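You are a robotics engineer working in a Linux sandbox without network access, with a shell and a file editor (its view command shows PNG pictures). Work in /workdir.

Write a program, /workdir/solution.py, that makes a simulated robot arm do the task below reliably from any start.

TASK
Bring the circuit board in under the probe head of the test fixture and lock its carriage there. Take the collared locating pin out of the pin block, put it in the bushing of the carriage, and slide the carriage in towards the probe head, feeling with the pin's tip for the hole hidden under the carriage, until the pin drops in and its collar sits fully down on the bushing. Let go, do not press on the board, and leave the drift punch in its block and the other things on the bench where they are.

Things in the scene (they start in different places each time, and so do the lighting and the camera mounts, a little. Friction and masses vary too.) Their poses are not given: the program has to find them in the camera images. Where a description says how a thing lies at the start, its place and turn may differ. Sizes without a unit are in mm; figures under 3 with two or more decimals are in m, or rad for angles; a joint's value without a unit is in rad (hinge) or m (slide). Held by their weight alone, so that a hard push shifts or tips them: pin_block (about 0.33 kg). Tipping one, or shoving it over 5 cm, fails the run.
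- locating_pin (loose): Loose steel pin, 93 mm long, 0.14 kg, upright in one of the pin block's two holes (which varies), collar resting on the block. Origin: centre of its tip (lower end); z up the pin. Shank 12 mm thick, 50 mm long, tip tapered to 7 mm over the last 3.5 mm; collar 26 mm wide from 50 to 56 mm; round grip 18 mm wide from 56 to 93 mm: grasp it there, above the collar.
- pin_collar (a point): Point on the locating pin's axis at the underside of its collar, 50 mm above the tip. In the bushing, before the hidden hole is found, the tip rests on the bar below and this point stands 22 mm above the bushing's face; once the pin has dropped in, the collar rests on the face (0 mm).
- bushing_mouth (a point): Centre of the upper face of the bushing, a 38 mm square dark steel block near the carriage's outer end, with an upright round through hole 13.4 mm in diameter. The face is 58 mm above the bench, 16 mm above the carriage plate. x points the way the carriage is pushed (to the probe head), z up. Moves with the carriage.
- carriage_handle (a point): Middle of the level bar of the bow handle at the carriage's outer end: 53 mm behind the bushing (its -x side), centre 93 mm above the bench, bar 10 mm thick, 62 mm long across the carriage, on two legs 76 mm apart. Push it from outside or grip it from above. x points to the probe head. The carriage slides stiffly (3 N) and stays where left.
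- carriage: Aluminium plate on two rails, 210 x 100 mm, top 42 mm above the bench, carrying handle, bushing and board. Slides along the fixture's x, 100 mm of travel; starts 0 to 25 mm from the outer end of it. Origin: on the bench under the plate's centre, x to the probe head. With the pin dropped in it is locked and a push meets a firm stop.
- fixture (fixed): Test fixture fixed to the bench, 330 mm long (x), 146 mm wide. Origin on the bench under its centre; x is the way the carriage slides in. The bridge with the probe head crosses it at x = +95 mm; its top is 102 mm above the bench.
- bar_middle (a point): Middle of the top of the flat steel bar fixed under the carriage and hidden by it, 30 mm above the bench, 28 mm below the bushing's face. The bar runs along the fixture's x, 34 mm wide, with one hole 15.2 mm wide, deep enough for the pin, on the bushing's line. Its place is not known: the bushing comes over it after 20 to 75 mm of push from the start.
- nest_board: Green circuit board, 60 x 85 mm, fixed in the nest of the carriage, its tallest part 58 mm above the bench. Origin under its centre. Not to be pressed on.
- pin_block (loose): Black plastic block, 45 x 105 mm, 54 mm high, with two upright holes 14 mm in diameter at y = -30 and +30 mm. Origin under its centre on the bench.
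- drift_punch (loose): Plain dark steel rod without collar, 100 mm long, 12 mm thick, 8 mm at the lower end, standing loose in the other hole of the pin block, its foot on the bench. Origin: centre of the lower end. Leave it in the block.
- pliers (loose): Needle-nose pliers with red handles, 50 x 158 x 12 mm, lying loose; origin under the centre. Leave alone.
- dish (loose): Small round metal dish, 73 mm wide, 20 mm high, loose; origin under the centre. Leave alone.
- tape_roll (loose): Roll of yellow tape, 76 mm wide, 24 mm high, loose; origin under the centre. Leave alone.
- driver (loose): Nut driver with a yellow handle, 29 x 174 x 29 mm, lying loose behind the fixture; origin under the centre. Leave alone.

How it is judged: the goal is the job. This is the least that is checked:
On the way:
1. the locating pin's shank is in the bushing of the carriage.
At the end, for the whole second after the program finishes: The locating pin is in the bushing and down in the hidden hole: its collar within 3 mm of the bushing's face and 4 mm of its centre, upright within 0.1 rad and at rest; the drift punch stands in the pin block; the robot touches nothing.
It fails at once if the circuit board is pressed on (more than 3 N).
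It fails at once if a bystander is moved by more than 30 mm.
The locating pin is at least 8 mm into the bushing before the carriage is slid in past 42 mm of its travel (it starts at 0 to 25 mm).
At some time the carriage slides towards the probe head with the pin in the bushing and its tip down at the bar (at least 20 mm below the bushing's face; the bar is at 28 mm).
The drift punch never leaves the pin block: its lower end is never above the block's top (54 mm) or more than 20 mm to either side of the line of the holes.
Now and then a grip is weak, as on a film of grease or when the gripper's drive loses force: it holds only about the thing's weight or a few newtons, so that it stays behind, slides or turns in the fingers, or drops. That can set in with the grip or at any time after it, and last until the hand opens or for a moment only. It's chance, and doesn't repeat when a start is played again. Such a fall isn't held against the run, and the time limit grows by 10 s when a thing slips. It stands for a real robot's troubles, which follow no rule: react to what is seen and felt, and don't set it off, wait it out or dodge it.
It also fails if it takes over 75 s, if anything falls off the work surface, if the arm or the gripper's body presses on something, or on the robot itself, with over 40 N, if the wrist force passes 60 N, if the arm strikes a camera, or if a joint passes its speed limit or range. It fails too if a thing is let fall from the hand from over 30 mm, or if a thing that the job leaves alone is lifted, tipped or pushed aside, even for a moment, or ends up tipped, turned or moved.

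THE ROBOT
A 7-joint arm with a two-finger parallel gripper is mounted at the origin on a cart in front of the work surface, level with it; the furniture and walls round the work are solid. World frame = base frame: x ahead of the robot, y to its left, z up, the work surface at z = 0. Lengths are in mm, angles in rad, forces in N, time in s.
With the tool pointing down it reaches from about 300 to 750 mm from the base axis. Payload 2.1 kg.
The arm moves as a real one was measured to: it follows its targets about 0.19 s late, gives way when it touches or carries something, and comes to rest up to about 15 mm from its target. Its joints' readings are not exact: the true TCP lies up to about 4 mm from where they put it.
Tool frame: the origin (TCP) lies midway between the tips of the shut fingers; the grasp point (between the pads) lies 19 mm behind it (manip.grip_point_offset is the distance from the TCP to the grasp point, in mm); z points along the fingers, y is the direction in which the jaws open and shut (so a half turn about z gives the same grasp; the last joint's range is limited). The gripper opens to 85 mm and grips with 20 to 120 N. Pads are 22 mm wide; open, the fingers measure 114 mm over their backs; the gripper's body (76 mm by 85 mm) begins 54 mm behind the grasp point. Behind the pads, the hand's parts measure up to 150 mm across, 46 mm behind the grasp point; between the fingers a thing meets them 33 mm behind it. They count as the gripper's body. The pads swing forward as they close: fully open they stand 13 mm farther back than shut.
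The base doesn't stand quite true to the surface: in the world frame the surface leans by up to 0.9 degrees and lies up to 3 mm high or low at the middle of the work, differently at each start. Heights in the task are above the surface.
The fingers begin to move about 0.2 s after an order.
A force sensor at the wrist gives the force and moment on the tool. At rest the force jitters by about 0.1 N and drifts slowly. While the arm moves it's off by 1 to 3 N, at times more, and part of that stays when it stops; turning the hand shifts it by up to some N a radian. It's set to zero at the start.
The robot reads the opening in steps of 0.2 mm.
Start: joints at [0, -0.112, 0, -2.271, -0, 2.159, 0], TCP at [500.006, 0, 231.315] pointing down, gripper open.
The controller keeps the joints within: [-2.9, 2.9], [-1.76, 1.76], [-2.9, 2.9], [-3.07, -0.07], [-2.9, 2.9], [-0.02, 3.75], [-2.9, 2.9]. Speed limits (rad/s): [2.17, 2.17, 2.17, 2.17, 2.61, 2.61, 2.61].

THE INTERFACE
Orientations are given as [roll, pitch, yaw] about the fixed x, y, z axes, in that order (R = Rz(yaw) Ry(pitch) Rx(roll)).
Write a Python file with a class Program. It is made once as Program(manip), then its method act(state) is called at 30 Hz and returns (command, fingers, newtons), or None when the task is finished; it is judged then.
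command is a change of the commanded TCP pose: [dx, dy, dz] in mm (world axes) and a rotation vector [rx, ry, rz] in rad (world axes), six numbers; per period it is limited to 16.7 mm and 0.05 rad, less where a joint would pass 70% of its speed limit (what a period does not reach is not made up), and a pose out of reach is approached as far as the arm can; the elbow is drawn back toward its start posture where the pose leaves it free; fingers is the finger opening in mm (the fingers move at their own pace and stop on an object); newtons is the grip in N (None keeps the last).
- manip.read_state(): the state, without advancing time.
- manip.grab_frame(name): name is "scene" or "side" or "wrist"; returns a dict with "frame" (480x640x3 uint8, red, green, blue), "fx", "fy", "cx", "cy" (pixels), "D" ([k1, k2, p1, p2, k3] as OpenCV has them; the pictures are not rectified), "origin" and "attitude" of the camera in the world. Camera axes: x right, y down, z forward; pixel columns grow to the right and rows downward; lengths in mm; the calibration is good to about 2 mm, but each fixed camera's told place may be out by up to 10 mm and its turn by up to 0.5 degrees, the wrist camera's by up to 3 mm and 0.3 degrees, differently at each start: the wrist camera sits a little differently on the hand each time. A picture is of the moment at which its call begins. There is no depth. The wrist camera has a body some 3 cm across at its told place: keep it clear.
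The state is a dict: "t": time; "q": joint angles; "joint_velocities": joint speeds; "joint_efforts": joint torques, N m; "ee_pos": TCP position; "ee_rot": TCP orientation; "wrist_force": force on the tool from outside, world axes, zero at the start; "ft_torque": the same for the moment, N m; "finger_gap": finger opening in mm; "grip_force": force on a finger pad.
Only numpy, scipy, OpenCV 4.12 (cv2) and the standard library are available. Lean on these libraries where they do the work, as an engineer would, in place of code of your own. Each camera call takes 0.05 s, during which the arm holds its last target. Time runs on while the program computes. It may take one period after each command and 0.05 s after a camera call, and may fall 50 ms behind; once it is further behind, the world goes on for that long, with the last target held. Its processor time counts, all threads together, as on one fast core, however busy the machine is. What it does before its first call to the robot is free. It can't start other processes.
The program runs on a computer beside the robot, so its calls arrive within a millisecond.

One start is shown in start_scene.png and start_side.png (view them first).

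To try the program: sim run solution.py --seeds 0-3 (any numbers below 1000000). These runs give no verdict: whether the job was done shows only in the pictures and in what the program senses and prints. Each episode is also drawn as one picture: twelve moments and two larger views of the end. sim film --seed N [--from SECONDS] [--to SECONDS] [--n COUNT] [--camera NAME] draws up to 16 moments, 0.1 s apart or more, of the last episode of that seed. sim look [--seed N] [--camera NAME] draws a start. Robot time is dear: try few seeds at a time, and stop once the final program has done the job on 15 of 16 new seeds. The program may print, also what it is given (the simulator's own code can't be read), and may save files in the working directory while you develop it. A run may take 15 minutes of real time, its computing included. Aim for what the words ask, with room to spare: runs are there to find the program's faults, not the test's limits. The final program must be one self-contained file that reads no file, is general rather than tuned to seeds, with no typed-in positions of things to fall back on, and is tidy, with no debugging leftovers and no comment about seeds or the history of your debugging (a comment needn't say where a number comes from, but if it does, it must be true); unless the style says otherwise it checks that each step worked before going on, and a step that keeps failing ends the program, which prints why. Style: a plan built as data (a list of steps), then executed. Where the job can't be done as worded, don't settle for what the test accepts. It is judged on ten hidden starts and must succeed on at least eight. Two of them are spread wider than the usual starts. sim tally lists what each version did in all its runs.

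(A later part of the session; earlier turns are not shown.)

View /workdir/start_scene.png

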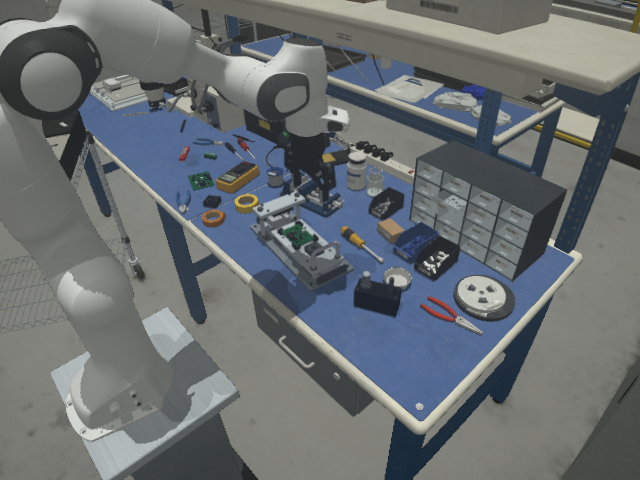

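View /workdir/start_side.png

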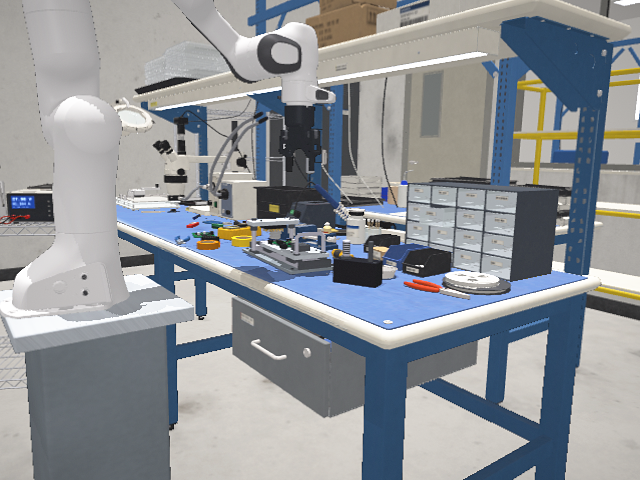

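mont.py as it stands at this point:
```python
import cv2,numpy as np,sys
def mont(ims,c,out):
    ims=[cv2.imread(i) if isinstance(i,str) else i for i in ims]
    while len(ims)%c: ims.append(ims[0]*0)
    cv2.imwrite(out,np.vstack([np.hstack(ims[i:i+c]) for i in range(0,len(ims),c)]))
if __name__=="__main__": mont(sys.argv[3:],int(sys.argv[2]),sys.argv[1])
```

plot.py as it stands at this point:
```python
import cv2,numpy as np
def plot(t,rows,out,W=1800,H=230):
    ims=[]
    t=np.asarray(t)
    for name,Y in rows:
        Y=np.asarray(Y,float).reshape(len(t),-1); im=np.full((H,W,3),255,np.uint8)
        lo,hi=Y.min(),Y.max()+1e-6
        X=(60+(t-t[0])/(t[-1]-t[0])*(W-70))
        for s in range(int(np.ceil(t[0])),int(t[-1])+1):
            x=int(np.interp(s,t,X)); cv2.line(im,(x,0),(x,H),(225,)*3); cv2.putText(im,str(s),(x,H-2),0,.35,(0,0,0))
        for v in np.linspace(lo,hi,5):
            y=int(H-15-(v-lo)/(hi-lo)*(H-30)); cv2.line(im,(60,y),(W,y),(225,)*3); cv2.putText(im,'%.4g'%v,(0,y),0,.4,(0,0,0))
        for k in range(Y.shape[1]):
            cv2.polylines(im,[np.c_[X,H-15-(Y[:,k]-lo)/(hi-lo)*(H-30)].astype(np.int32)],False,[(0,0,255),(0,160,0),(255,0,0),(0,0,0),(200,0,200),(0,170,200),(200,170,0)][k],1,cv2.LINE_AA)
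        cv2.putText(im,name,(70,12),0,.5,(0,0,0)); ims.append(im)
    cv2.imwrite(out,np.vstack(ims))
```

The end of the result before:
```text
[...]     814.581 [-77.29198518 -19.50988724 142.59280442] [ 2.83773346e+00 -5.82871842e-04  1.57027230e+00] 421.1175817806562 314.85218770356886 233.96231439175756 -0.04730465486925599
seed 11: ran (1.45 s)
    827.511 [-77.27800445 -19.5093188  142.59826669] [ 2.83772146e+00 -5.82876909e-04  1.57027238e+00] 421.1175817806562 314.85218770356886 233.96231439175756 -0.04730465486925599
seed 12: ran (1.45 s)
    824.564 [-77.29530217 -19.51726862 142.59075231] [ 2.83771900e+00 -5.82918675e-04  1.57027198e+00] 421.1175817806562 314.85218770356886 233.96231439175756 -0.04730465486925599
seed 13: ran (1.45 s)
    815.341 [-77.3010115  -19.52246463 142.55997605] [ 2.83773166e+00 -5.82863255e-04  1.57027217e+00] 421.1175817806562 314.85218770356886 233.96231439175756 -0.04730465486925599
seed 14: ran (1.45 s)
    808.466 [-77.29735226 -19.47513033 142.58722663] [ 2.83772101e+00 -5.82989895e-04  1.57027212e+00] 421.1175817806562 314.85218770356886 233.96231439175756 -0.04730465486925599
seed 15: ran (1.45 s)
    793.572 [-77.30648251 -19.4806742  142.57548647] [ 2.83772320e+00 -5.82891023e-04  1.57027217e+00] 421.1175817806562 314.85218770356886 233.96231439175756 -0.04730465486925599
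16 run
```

```bash
cd /workdir; i=0; for f in $(ls -tr d/st_*); do :; done
python3 - <<'E'
import os
for i,k in enumerate("809.907 819.150 808.124 807.737 846.662 803.249 844.402 796.088 833.974 820.156 814.581 827.511 824.564 815.341 808.466 793.572".split()): os.rename(f'd/st_{k}.pkl',f'd/s{i}.pkl')
E
cat > v.py <<'E'
import cv2, numpy as np, pickle
from scipy.spatial.transform import Rotation
from mont import mont
np.set_printoptions(precision=2,suppress=True,linewidth=200)
class View:
    def __init__(self, shot):
        self.rgb = shot["frame"]
        self.origin = np.array(shot["origin"], float)
        self.R = Rotation.from_euler("xyz", shot["attitude"]).as_matrix()
        self.K = np.array([[shot["fx"], 0, shot["cx"]], [0, shot["fy"], shot["cy"]], [0, 0, 1]])
        self.D = np.array(shot["D"], float)
    def project(self,P):
        c=(np.asarray(P,float)-self.origin)@self.R
        return cv2.projectPoints(c.reshape(-1,3),np.zeros(3),np.zeros(3),self.K,self.D)[0].reshape(c.shape[:-1]+(2,))
    def rays(self,uv):
        n=cv2.undistortPoints(np.array(uv,float).reshape(-1,1,2),self.K,self.D)[:,0]
        return np.c_[n,np.ones(len(n))]@self.R.T
    def hit(self,uv,z):
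        r=self.rays(uv); return self.origin+r*((z-self.origin[2])/r[:,2:])
    def samp(self,P):
        return cv2.remap(self.rgb,self.project(P).astype(np.float32),None,cv2.INTER_LINEAR)
E
python3 - <<'E'
from v import *
A=[];B=[];C=[]
for i in range(16):
    st,fr=pickle.load(open(f'd/s{i}.pkl','rb')); v=View(fr['wrist'])
    z,y=np.mgrid[-5:-60:-.2,60:-60:-.2]
    P=Rotation.from_euler('xyz',st['ee_rot']).apply(np.c_[-11+0*y.ravel(),y.ravel(),z.ravel()])+st['ee_pos']
    A.append(v.samp(P.reshape(*y.shape,3))[...,::-1])
    v=View(fr['scene']); x,y=np.mgrid[800:200:-2,300:-600:-2]
    B.append(v.samp(np.dstack([x,y,0*x+40]))[...,::-1])
mont(A,3,'a.png');mont(B,4,'b.png')
E
```

View /workdir/a.png

View /workdir/b.png

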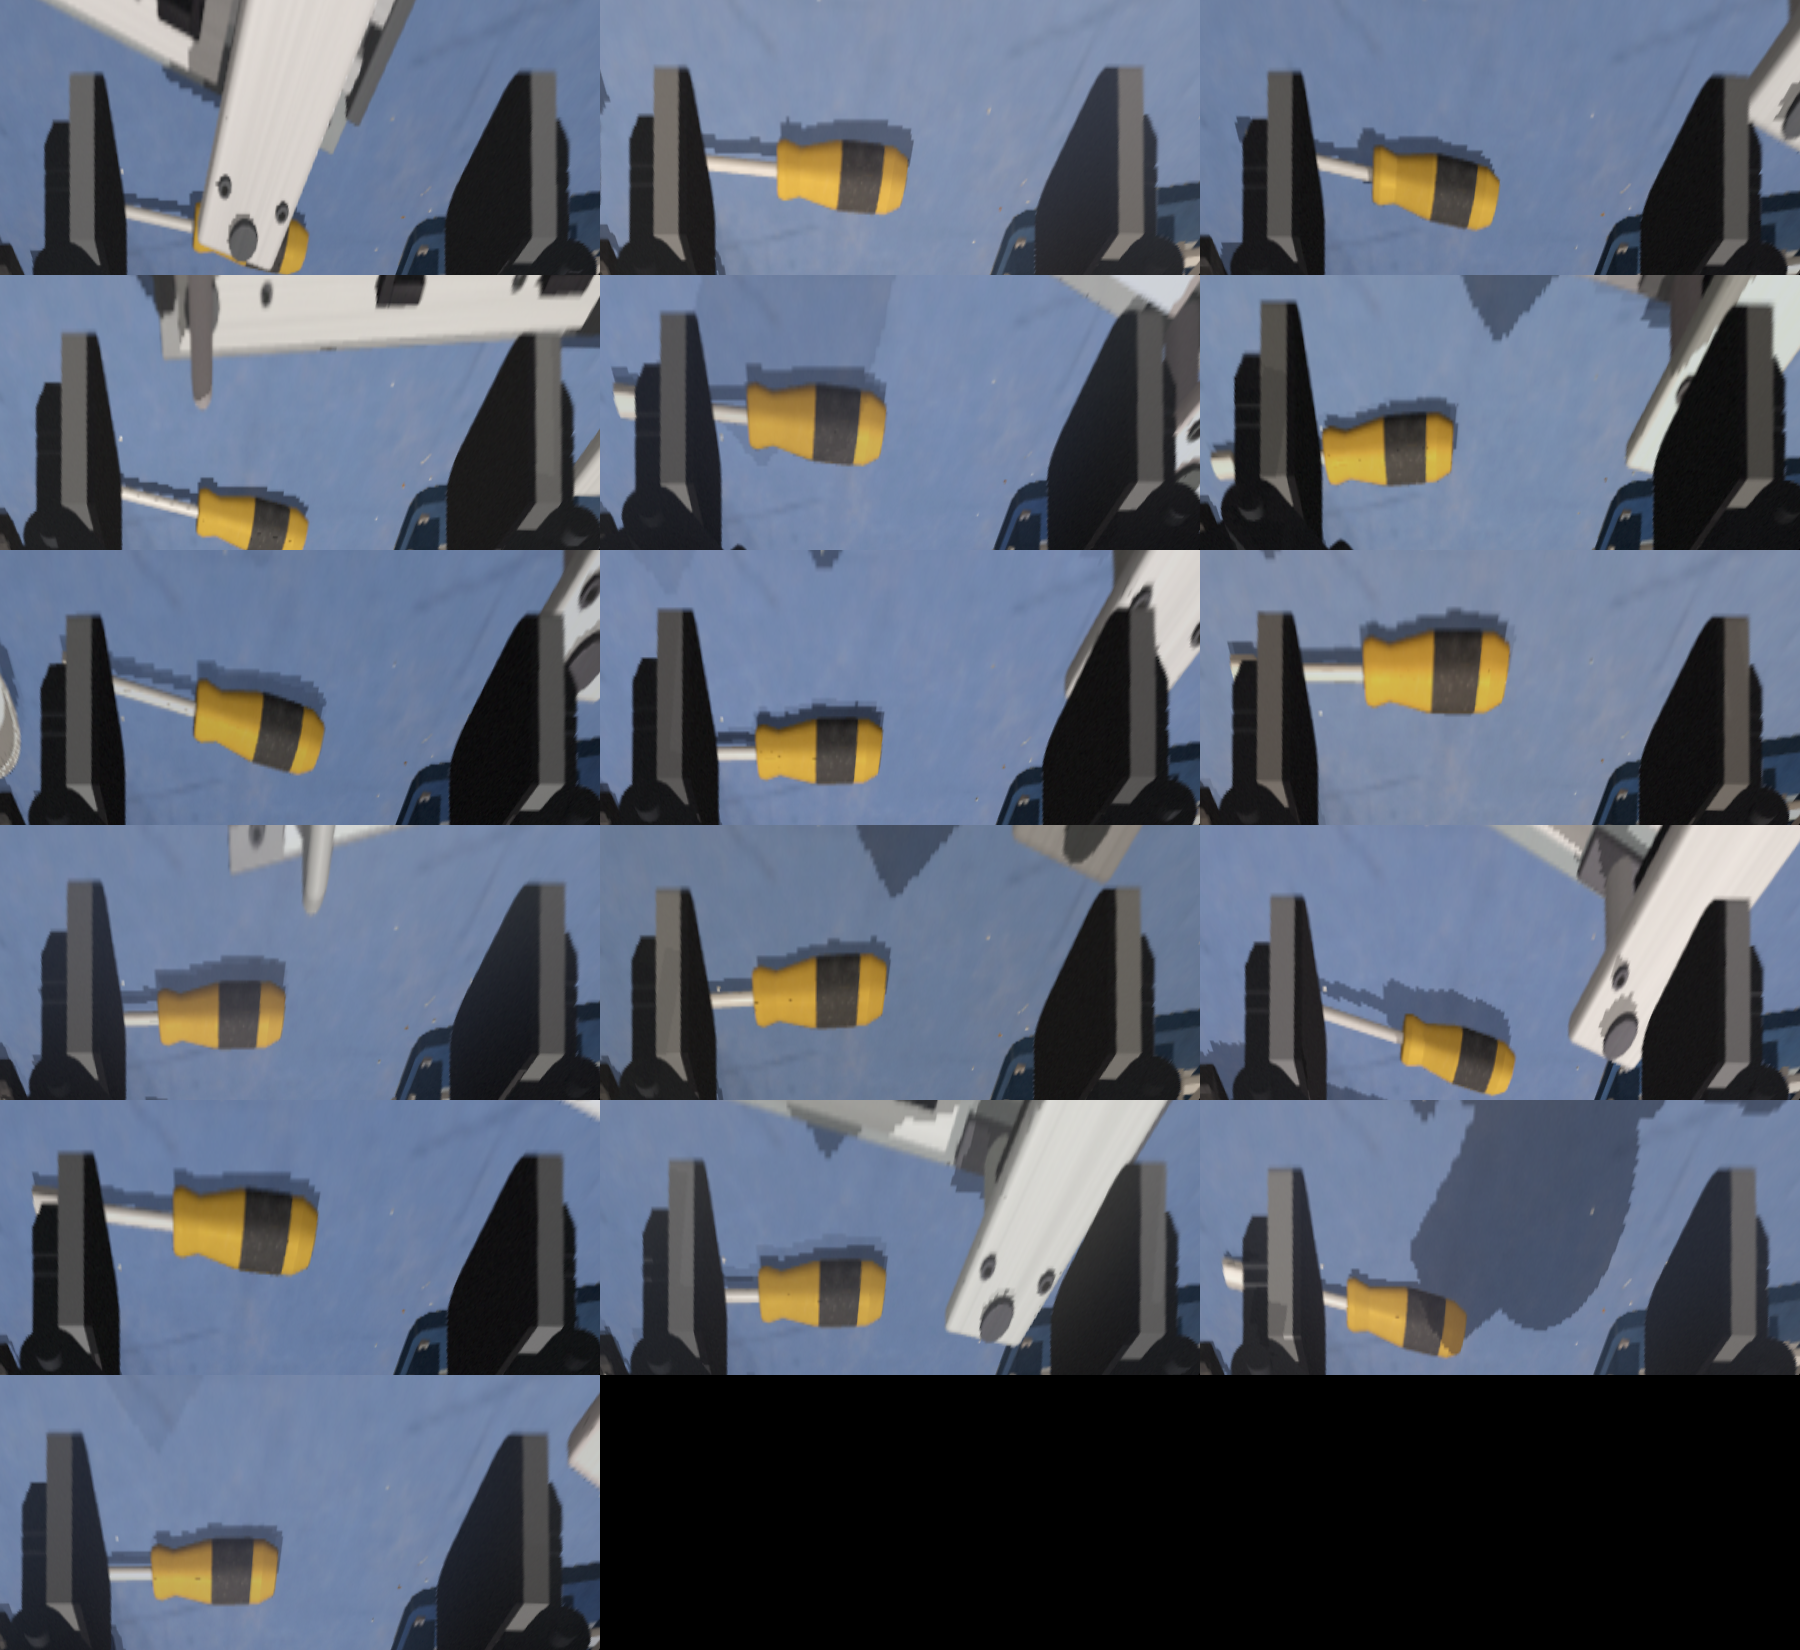

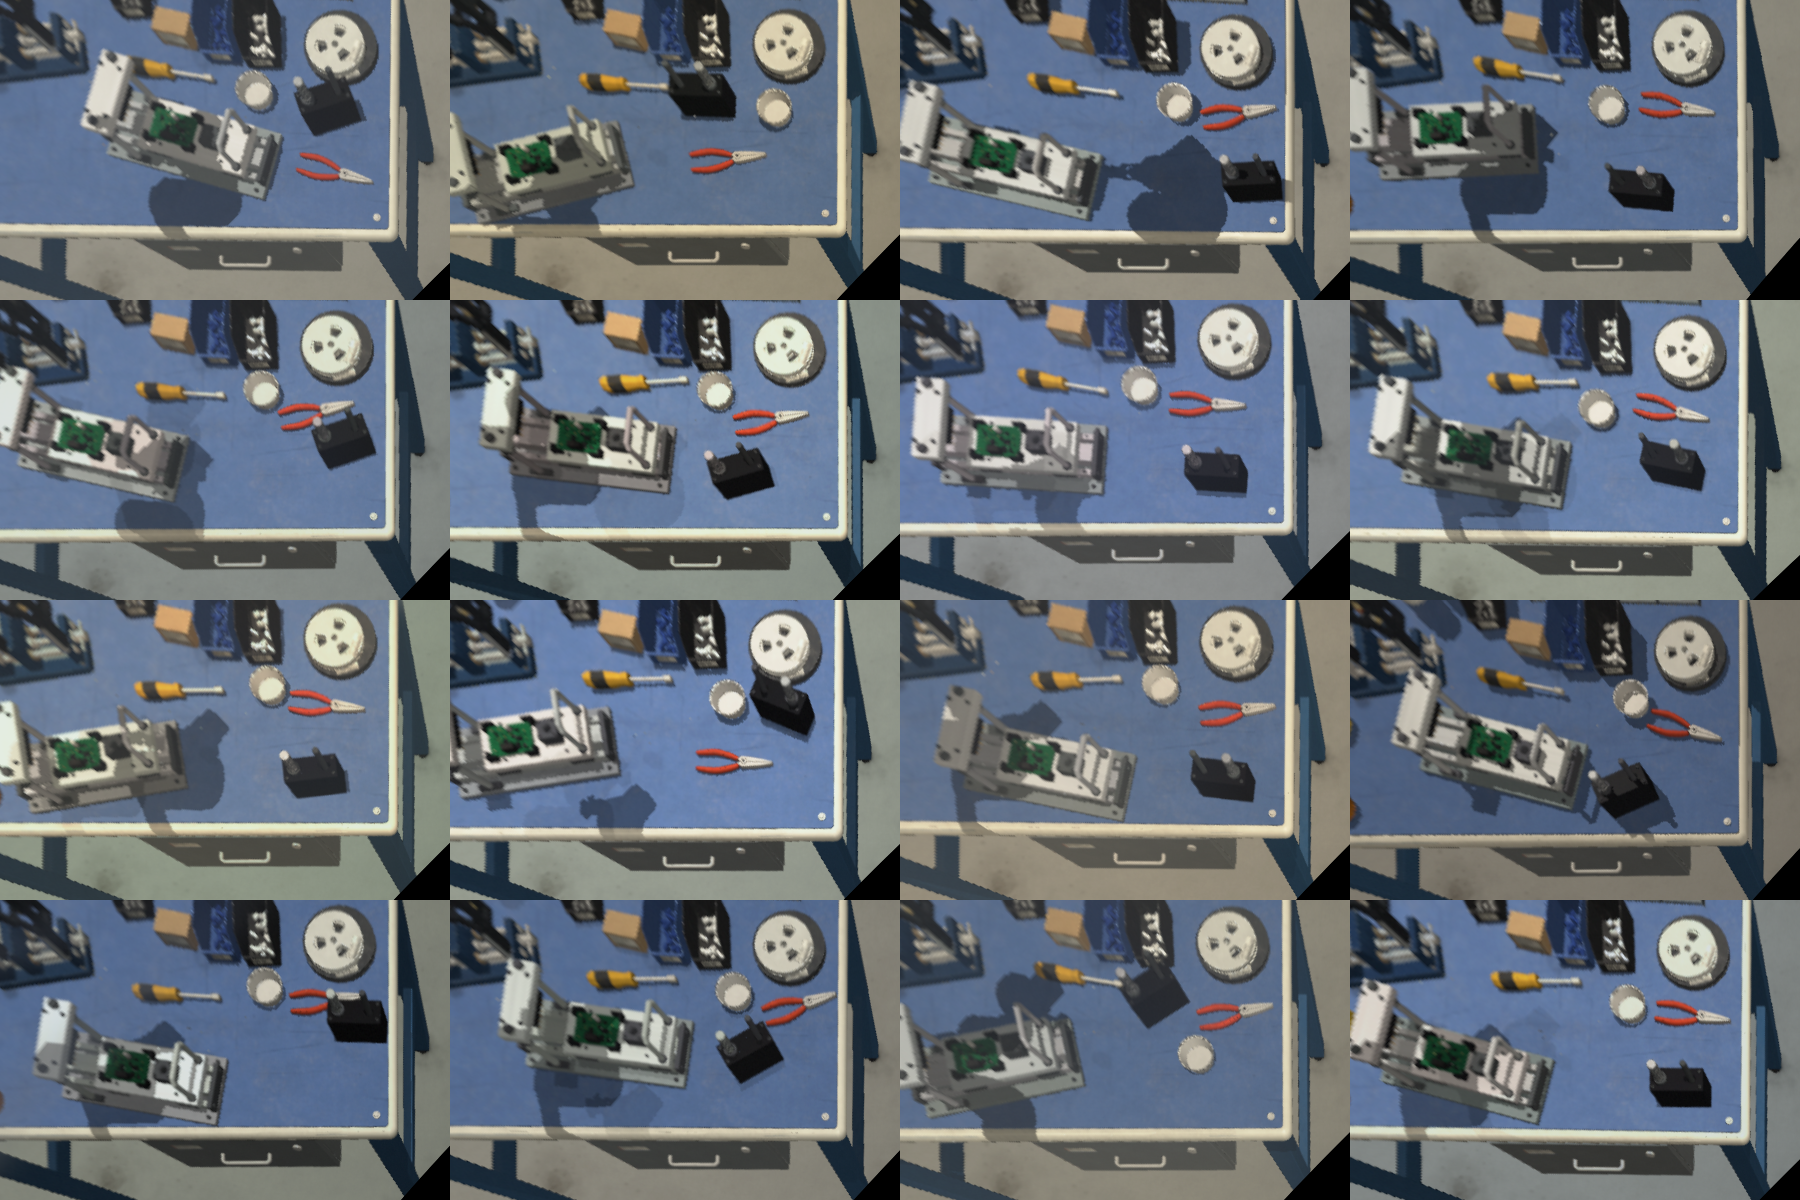

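```bash
cd /workdir; cat > p1.py <<'E'
import cv2
import numpy as np
from scipy import ndimage
from scipy.optimize import least_squares
from scipy.spatial.transform import Rotation

UP = np.array([0.0, 0.0, 1.0])
BLOCK_SIZE = (45.0, 105.0, 54.0)
BOARD_SIZE = (85.0, 60.0)
BOARD_Z = 49.0
FACE_Z = 58.0
BOARD_AHEAD = 78.0

# Grey side strips of the fully open finger pads, in the tool frame.
PAD_X, PAD_INNER, PAD_OUTER, PAD_TIP = -11.0, 44.8, 49.8, -17.3


class StepFailed(Exception):
    """A step did not reach its goal."""


def turn(yaw):
    return Rotation.from_euler("z", yaw)


def heading(yaw):
    return np.array([np.cos(yaw), np.sin(yaw), 0.0])


def level_grid(centre, half, step):
    """Points of a level square about centre; rows run along x, columns along y."""
    span = np.arange(-half, half + step / 2, step)
    x, y = np.meshgrid(span, span, indexing="ij")
    return centre + np.dstack([x, y, np.zeros_like(x)])


def peak_offset(before, at, after):
    """Sub-sample place of a maximum, from a parabola through three samples."""
    return np.clip(0.5 * (after - before) / np.maximum(2 * at - before - after, 1e-9), -1, 1)


class View:
    """A picture with its camera model."""

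    def __init__(self, shot):
        self.rgb = shot["frame"].astype(np.float32)
        self.grey = cv2.cvtColor(self.rgb, cv2.COLOR_RGB2GRAY)
        self.origin = np.array(shot["origin"], float)
        self.axes = Rotation.from_euler("xyz", shot["attitude"]).as_matrix()
        self.K = np.array([[shot["fx"], 0, shot["cx"]], [0, shot["fy"], shot["cy"]], [0, 0, 1]])
        self.D = np.array(shot["D"], float)

    def shifted(self, mount):
        """The same picture with the camera moved by [x, y, z, rotation vector] in its own axes."""
        view = copy.copy(self)
        view.origin = self.origin + self.axes @ mount[:3]
        view.axes = self.axes @ Rotation.from_rotvec(mount[3:]).as_matrix()
        return view

    def project(self, points):
        # Written out because cv2.projectPoints also builds a Jacobian, too slow for whole grids.
        local = (np.asarray(points, float) - self.origin) @ self.axes
        depth = np.maximum(local[..., 2], 1.0)
        x, y = local[..., 0] / depth, local[..., 1] / depth
        k1, k2, p1, p2, k3 = self.D
        r2 = np.minimum(x * x + y * y, 2.0)
        radial = 1 + r2 * (k1 + r2 * (k2 + r2 * k3))
        u = x * radial + 2 * p1 * x * y + p2 * (r2 + 2 * x * x)
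        v = y * radial + 2 * p2 * x * y + p1 * (r2 + 2 * y * y)
        return np.stack([u * self.K[0, 0] + self.K[0, 2], v * self.K[1, 1] + self.K[1, 2]], -1)

    def sample(self, image, points):
        """Values of image where the world points appear, 0 outside the picture."""
        pixels = self.project(points).astype(np.float32)
        table = pixels.reshape(-1, pixels.shape[-2], 2)
        return cv2.remap(image, table, None, cv2.INTER_LINEAR).reshape(pixels.shape[:-1] + image.shape[2:])


def calibrate_mount(view, tcp, attitude):
    """How the wrist camera sits on the hand, from the edges of the open finger pads."""
    points, normals = [], []  # normals point to the brighter side
    for side in (-1, 1):
        for y, towards, first in ((PAD_INNER, side, 3), (PAD_OUTER, -side, 14)):
            for back in np.arange(first, 31, 1.5):
                points.append([PAD_X, side * y, PAD_TIP - back])
                normals.append([0, towards, 0])
        for y in np.linspace(PAD_INNER + 0.8, PAD_OUTER - 0.8, 8):
            points.append([PAD_X, side * y, PAD_TIP])
            normals.append([0, 0, 2])
    points, normals = tcp + attitude.apply(points), attitude.apply(normals)
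    image = cv2.GaussianBlur(view.rgb[..., 2], (0, 0), 0.8)

    moves = np.mgrid[-4.5:4.6:0.5, -4.5:4.6:0.5, -4.5:4.6:0.75].reshape(3, -1).T
    moved = points - (moves @ view.axes.T)[:, None]
    contrast = view.sample(image, moved + 0.4 * normals) - view.sample(image, moved - 0.4 * normals)
    mount = np.r_[moves[np.tanh(contrast / 25).sum(1).argmax()], np.zeros(3)]

    steps = np.linspace(-0.9, 0.9, 19)
    for _ in range(2):
        guess = view.shifted(mount)
        slope = np.gradient(guess.sample(image, points[:, None] + steps[:, None] * normals[:, None]), axis=1)
        weight = np.maximum(slope - 0.4 * slope.max(1, keepdims=True), 1e-6)
        seen = slope.max(1) > 1.0
        edges = guess.project(points + normals * (weight @ steps / weight.sum(1))[:, None])
        along = guess.project(points + np.cross(normals, attitude.apply([1, 0, 0]))) - guess.project(points)
        across = along[:, ::-1] * [1, -1] / np.linalg.norm(along, axis=1, keepdims=True)

        def residuals(m):
            miss = ((view.shifted(m).project(points) - edges) * across).sum(1)
            return np.r_[miss[seen] / 0.3, m[:3] / 3, m[3:] / 0.003]

        fit = least_squares(residuals, mount, loss="soft_l1", x_scale=[1] * 3 + [0.005] * 3, ftol=1e-4)
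        mount = fit.x
    if (np.abs(fit.fun[:-6]) < 2).sum() < 0.6 * len(points):
        raise StepFailed("the finger pads are not where the wrist camera should see them")
    global DBG; DBG=(fit.fun,seen)
    return mount


def find_board(view, centre, half):
    """Rough place and heading (up to a half turn) of each green patch of the board's size, likeliest first."""
    step = 2.0
    grid = level_grid(np.r_[centre[:2], BOARD_Z], half, step)
    red, green, blue = np.moveaxis(view.sample(view.rgb, grid), -1, 0)
    mask = (green > 1.2 * red + 3) & (green > 1.1 * blue + 3)
    mask = cv2.morphologyEx(mask.astype(np.uint8), cv2.MORPH_CLOSE, np.ones((5, 5), np.uint8))
    found = []
    for contour in cv2.findContours(mask, cv2.RETR_EXTERNAL, cv2.CHAIN_APPROX_SIMPLE)[0]:
        outline = grid[contour[:, 0, 1], contour[:, 0, 0], :2].astype(np.float32)
        middle, (a, b), angle = cv2.minAreaRect(outline)
        misfit = abs(max(a, b) - BOARD_SIZE[0]) + abs(min(a, b) - BOARD_SIZE[1])
        if misfit < 45:
            found.append((misfit, np.r_[middle, BOARD_Z], np.radians(angle + 90 * (a < b))))
    return [f for f in sorted(found, key=lambda f: f[0])]


def find_block(view, centre, half, step):
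    """Rough places and headings of dark boxes of the pin block's size, likeliest first."""
    grid = level_grid(np.r_[centre[:2], 0.0], half, step)
    value = cv2.max(view.rgb[..., 2], view.rgb[..., 0])
    bench = np.median(view.sample(value, level_grid(np.r_[centre[:2], 0.0], half / 2, 2 * step)))
    dark = np.clip((0.62 - value / bench) / 0.25, 0, 1).astype(np.float32)
    solid = np.min([view.sample(dark, grid + z * UP) for z in (2, BLOCK_SIZE[2] / 2, BLOCK_SIZE[2] - 2)], 0)
    patch = level_grid(np.zeros(3), step * np.ceil(76 / step), step)
    yaws = np.arange(-np.pi / 2, np.pi / 2, np.pi / 24)
    scores = []
    for yaw in yaws:
        outside = (np.abs(patch @ turn(yaw).as_matrix())[..., :2] - np.array(BLOCK_SIZE[:2]) / 2).max(-1)
        box, rim = outside < 0, (outside > 2) & (outside < 13)
        scores.append(cv2.filter2D(solid, -1, box / box.sum() - rim / rim.sum()))
    best, turns = np.max(scores, 0), yaws[np.argmax(scores, 0)]
    reach = np.linalg.norm(grid, axis=-1)
    peaks = (best == ndimage.maximum_filter(best, int(80 / step))) & (best > 0.25) & (reach > 300) & (reach < 820)
    return [(grid[peaks][i], turns[peaks][i], best[peaks][i]) for i in np.argsort(-best[peaks])]
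import copy
E
cat > t1.py <<'E'
import p1,pickle,time
from p1 import *
np.set_printoptions(precision=2,suppress=True,linewidth=200)
M=[];RS=[]
for i in range(16):
    st,fr=pickle.load(open(f'd/s{i}.pkl','rb')); v=View(fr['wrist']);t=time.process_time()
    m=calibrate_mount(v,st['ee_pos'],Rotation.from_euler('xyz',st['ee_rot']));M.append(np.r_[v.axes@m[:3],m[3:]*1e3]);r,seen=p1.DBG
    a=np.full(len(seen),np.nan);a[seen]=r[:-6]*.3;RS.append(a)
    print(i,M[-1],r.std().round(2),seen.sum(),round(time.process_time()-t,2));t=time.process_time()
    s=View(fr['scene'])
    print('   ',*[np.r_[b] for b in find_board(v.shifted(m),[500,0],350)],'|',*[np.r_[b] for b in find_board(s,[500,0],400)])
    print('   ',*[np.r_[b] for b in find_block(s,[500,-100],500,4)][:3],round(time.process_time()-t,2))
print(np.mean(M,0),np.std(M,0));print(np.nanmean(RS,0))
L,F=pickle.load(open('d/ex1.pkl','rb'))
t=np.array([s['t'] for s,c in L]);P=np.array([s['ee_pos'] for s,c in L]);C=np.array([c for s,c in L])
from scipy import signal
T=np.arange(0.2,13,.005)
for k in (0,1,2):
  def f(p):
    u=np.interp(T-p[0],t,C[:,k])-C[0,k]
    y=signal.lsim(([1],[p[2],p[1],1]),u,T-T[0])[1]
    return y+C[0,k]-np.interp(T,t,P[:,k])
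  r=least_squares(f,[.05,.1,.003],bounds=(1e-5,1));print(r.x*1000,r.fun.std())
E
python3 t1.py
```

```text
0 [-1.24 -3.14  1.26  3.75  1.55  1.55] 0.42 78 0.07
    [  1.16 535.4  -61.32  49.     1.28] | [  2.2  539.92 -53.26  49.     1.29]
    [ 596.   -352.      0.      0.26    0.78] [ 268.   -496.      0.     -1.05    0.44] [ 552.   -532.      0.     -1.44    0.39] 0.15
1 [-0.84  0.17  1.58  3.28 -0.73  0.57] 0.34 78 0.06
    [  0.81 474.16 130.49  49.     1.81] | [ 10.59 475.97 134.51  49.     1.8 ]
    [ 616.   -200.      0.      0.      0.78] [ 284.   -484.      0.     -1.05    0.52] [280.   328.     0.    -0.26   0.5 ] 0.15
2 [-2.02 -2.08  2.4   2.46 -2.9  -3.46] 0.42 78 0.05
    [  0.52 491.76  93.06  49.     1.33] | [  8.56 486.38 105.27  49.     1.34]
    [ 444.   -400.      0.      0.      0.83] [ 260.   -492.      0.     -1.05    0.72] [ 548.   -524.      0.     -1.44    0.6 ] 0.15
3 [ 0.47 -2.07  0.98  3.21  0.39  1.54] 0.4 78 0.05
    [  1.05 545.96 111.    49.     1.61] | [  9.42 538.83 112.31  49.     1.6 ]
    [ 428.   -276.      0.     -0.13    0.87] [ 560.   -524.      0.     -1.44    0.7 ] [276.   340.     0.    -0.26   0.65] 0.14
4 [ 0.38 -1.21  5.22  1.75 -2.29  9.37] 0.79 78 0.05
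    [  0.63 531.53 122.21  49.     1.31] | [  4.71 521.27 130.14  49.     1.34]
    [ 524.   -384.      0.      0.39    0.85] [ 276.   -484.      0.     -1.05    0.76] [ 568.   -516.      0.     -1.44    0.64] 0.14
5 [ 2.31 -2.8   3.32  3.06  0.02 -2.95] 0.43 78 0.05
    [  1.4  524.19  33.75  49.     1.44] | [  5.6  521.45  35.43  49.     1.45]
    [ 460.   -276.      0.      0.26    0.88] [260.   292.     0.    -0.26   0.7 ] [ 296.   -312.      0.     -0.13    0.58] 0.14
6 [ 0.38 -2.89 -0.1   3.97 -0.25  0.68] 1.52 77 0.05
    [  0.51 507.36  80.06  49.     1.48] | [  5.02 512.87  96.32  49.     1.49]
    [ 464.   -328.      0.      0.      0.88] [264.   288.     0.    -0.26   0.63] [ 292.   -476.      0.     -1.05    0.55] 0.14
7 [ 0.42 -0.62  1.41  5.14 -2.7   3.14] 1.22 78 0.05
    [  1.97 504.62  51.73  49.     1.41] | [  3.62 499.57  55.41  49.     1.41]
    [ 476.   -340.      0.     -0.26    0.87] [ 540.   -528.      0.     -1.44    0.71] [ 268.   -488.      0.     -1.05    0.69] 0.15
8 [-0.44 -0.69  1.37  2.89 -2.4  -3.24] 0.36 78 0.05
    [  0.96 479.06 138.63  49.     1.72] | [  3.62 485.84 136.97  49.     1.74]
    [ 456.   -324.      0.      0.13    0.84] [ 284.   -488.      0.     -1.05    0.54] [252.   252.     0.    -0.39   0.48] 0.14
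9 [-0.02 -3.13  0.93 -0.54 -0.79 -2.24] 0.28 78 0.05
    [  1.32 518.52 155.36  49.     1.71] | [  9.33 515.73 171.13  49.     1.7 ]
    [ 600.   -360.      0.     -0.39    0.75] [ 276.   -476.      0.     -1.05    0.74] [260.   312.     0.    -0.26   0.7 ] 0.15
10 [-1.64 -0.12  3.49  1.92  0.36  0.9 ] 0.39 78 0.05
    [  0.14 469.32  15.66  49.     1.36] | [  1.48 478.92  29.99  49.     1.38]
    [ 448.   -344.      0.     -0.13    0.79] [ 276.   -480.      0.     -1.05    0.43] [504.    60.     0.    -0.79   0.3 ] 0.14
11 [-2.09 -2.35  2.94  3.05 -3.86 -2.78] 0.39 78 0.05
    [  1.38 521.85  20.48  49.     1.3 ] | [  2.71 506.52  14.15  49.     1.32]
    [ 424.   -244.      0.      0.39    0.81] [ 264.   -488.      0.     -1.05    0.49] [264.   340.     0.    -0.26   0.4 ] 0.14
12 [ 1.38 -1.97  0.23  3.6   0.81 -1.9 ] 0.4 78 0.05
    [  1.05 464.42  42.12  49.     1.37] | [  3.   463.47  37.1   49.     1.39]
    [ 568.   -412.      0.      0.      0.91] [ 280.   -492.      0.     -1.05    0.77] [260.   260.     0.    -0.26   0.69] 0.15
13 [-0.13 -3.13  0.5  -0.18 -2.84 -2.02] 0.35 78 0.05
    [  1.19 535.71  -4.32  49.     1.42] | [  4.34 535.76   0.32  49.     1.43]
    [ 504.   -296.      0.      0.52    0.86] [ 272.   -488.      0.     -1.05    0.67] [ 556.   -524.      0.     -1.44    0.62] 0.14
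14 [-1.36 -2.81  1.41 -0.1   0.17 -0.69] 0.31 78 0.05
    [  2.23 486.43 123.76  49.     1.76] | [  4.69 481.24 138.73  49.     1.76]
    [ 620.   -204.      0.      0.52    0.73] 0.14
15 [ 1.09  0.56  0.16  4.76  0.75 -1.06] 0.32 78 0.05
    [  2.15 485.26 102.92  49.     1.29] | [  7.42 483.36 102.25  49.     1.29]
    [ 432.   -356.      0.      0.      0.89] [ 264.   -492.      0.     -1.05    0.81] [256.   288.     0.    -0.39   0.7 ] 0.14
[-0.21 -1.77  1.69  2.63 -0.92 -0.16] [1.22 1.23 1.39 1.63 1.61 3.13]
[-0.07 -0.03 -0.05 -0.09 -0.09 -0.03 -0.03 -0.05 -0.1  -0.15 -0.13 -0.16 -0.15 -0.15 -0.12 -0.12 -0.14 -0.15 -0.14 -0.15 -0.16 -0.19 -0.17 -0.17 -0.15 -0.11 -0.16 -0.13 -0.14 -0.13 -0.12  0.27  0.16
  0.2   0.08  0.06 -0.1  -0.15 -0.07 -0.09 -0.1  -0.09 -0.1  -0.09 -0.09 -0.09 -0.09 -0.11 -0.11 -0.1  -0.13 -0.13 -0.11 -0.14 -0.15 -0.16 -0.16 -0.14 -0.23 -0.22 -0.2  -0.19 -0.15 -0.18 -0.16 -0.17
 -0.17 -0.17 -0.18 -0.17  0.01 -0.   -0.   -0.01 -0.02 -0.02 -0.01 -0.01]
[ 91.47 259.51   0.01] 3.157424701088575
[183.3   12.45   2.52] 1.952102667772049
[171.36  57.72   6.16] 1.1494649356835778
```

```bash
cd /workdir; cat > arm.py <<'E'


def pointing_down(yaw):
    return Rotation.from_euler("xyz", [np.pi, 0, yaw])


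class Arm:
    """Leads the measured pose along a goal pose; motions are generators that yield once per period."""

    PERIOD, LAG = 1 / 30, 0.19
    P_GAIN, I_GAIN = 0.4, 3.5

    def __init__(self, state):
        self.sense(state)
        self.goal, self.goal_attitude = self.pos.copy(), self.attitude
        self.sent, self.sent_attitude = self.pos.copy(), self.attitude
        self.trail = deque([(self.time, self.goal, self.goal_attitude)])
        self.trim = np.zeros(6)
        self.opening, self.grip = 85.0, 60.0

    def sense(self, state):
        self.time = state["t"]
        self.pos = np.array(state["ee_pos"], float)
        self.attitude = Rotation.from_euler("xyz", state["ee_rot"])
        self.gap = state["finger_gap"]

    def command(self):
        self.trail.append((self.time, self.goal.copy(), self.goal_attitude))
        while self.trail[1][0] < self.time - self.LAG + self.PERIOD / 2:
            self.trail.popleft()
        _, due, due_attitude = self.trail[0]
        error = np.r_[due - self.pos, (due_attitude * self.attitude.inv()).as_rotvec()]
        limit = np.repeat([5.0, 0.02], 3)
        error = np.clip(error, -limit, limit)
        self.trim = np.clip(self.trim + self.I_GAIN * self.PERIOD * error, -4 * limit, 4 * limit)
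        lead = self.trim + self.P_GAIN * error
        shift = self.goal + lead[:3] - self.sent
        spin = (Rotation.from_rotvec(lead[3:]) * self.goal_attitude * self.sent_attitude.inv()).as_rotvec()
        shift *= 16 / max(16, np.linalg.norm(shift))
        spin *= 0.048 / max(0.048, np.linalg.norm(spin))
        self.sent = self.sent + shift
        self.sent_attitude = Rotation.from_rotvec(spin) * self.sent_attitude
        return np.r_[shift, spin].tolist(), self.opening, self.grip

    def wait(self, seconds):
        for _ in range(round(seconds / self.PERIOD)):
            yield

    def move(self, pos, attitude=None, speed=200.0):
        start, start_attitude = self.goal, self.goal_attitude
        spin = np.zeros(3) if attitude is None else (attitude * start_attitude.inv()).as_rotvec()
        seconds = 0.35 + max(np.linalg.norm(pos - start) / speed, np.linalg.norm(spin) / 0.7)
        for u in np.linspace(0, 1, round(seconds / self.PERIOD) + 1)[1:]:
            share = u * u * (3 - 2 * u)
            self.goal = start + share * (pos - start)
            self.goal_attitude = Rotation.from_rotvec(share * spin) * start_attitude
            yield
E
(cat p1.py; echo "from collections import deque"; cat arm.py; cat <<'E'
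import pickle
class Program:
    def __init__(s,m):
        s.m=m; s.g=s.run(); s.a=Arm(m.read_state()); s.log=[]; s.fr=[]
    def act(s,st):
        a=s.a;a.sense(st); s.log.append((dict(st),a.goal.copy(),a.sent.copy(),(a.attitude*a.goal_attitude.inv()).as_rotvec()))
        if next(s.g,1): return None
        return a.command()
    def snap(s):
        st=s.m.read_state(); f=s.m.grab_frame('wrist'); s.fr.append((st,f)); return View(f)
    def run(s):
        a=s.a; sc=View(s.m.grab_frame('scene')); _,b,yaw=find_board(s.snap(),[500,0],350)[0]
        blk=find_block(sc,[500,-100],500,4)[0][0]
        c=b-45*heading(yaw); cam=np.array([-77.4,19.5,-142.5])
        for yw,rx,ry,d in [(0,0,0,250),(.7,0,0,270),(1.4,0,0,270),(1.4,.3,0,320),(.6,0,.3,320),(0,0,-.35,320),(0,.35,0,320),(0,-.35,0,320),(-.7,0,0,270),(-1.4,0,0,270),(-1.4,-.3,0,320),(0,0,0,330)]:
            R=Rotation.from_rotvec([rx,ry,0])*pointing_down(yw)
            p=c-R.apply(cam+d*np.array([.15,0,.99])); p[2]=max(p[2],150)
            yield from a.move(p,R); yield from a.wait(1.0); s.snap()
        for o in ([30,20,150],[-10,0,130],[60,50,180]):
            yield from a.move(blk+o,R); yield from a.wait(1.0); s.snap()
        pickle.dump((s.log,s.fr,b,yaw,blk),open('d/he_%d.pkl'%sc.origin[2],'wb'))
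E
) > ex3.py; sim run ex3.py --seeds 10-11; ls d/he*
python3 -c "
import pickle,numpy as np
from plot import *; from mont import *
L,F,*_=pickle.load(open('d/he_814.pkl','rb'))
t=[s[0]['t'] for s in L];P=np.array([s[0]['ee_pos'] for s in L]);G=np.array([s[1] for s in L]);C=np.array([s[2] for s in L])
plot(t,[('err',np.clip(P-G,-4,4)),('lead',C-G),('rot',np.clip([s[3] for s in L],-.02,.02)),('F',[s[0]['wrist_force'] for s in L])],'a.png')
mont([cv2.resize(f['frame'][...,::-1],None,fx=.75,fy=.75,interpolation=cv2.INTER_AREA) for s,f in F],4,'b.png')
"
```

View /workdir/a.png

View /workdir/b.png

```text
seed 10: ran (36.5 s, 0.12 s of it while the program computed)
  peaks (forces smoothed over 0.04 s; joint_speed as a share of its limit): {'wrist_N': 1.91, 'joint_speed': 0.47}
seed 11: ran (36.25 s, 0.13 s of it while the program computed)
  peaks (forces smoothed over 0.04 s; joint_speed as a share of its limit): {'wrist_N': 2.16, 'joint_speed': 0.5}
seed 10 drawn, picture: /workdir/pics/film_19_10.png
seed 11 drawn, picture: /workdir/pics/film_19_11.png
2 run
d/he_814.pkl
d/he_827.pkl
```

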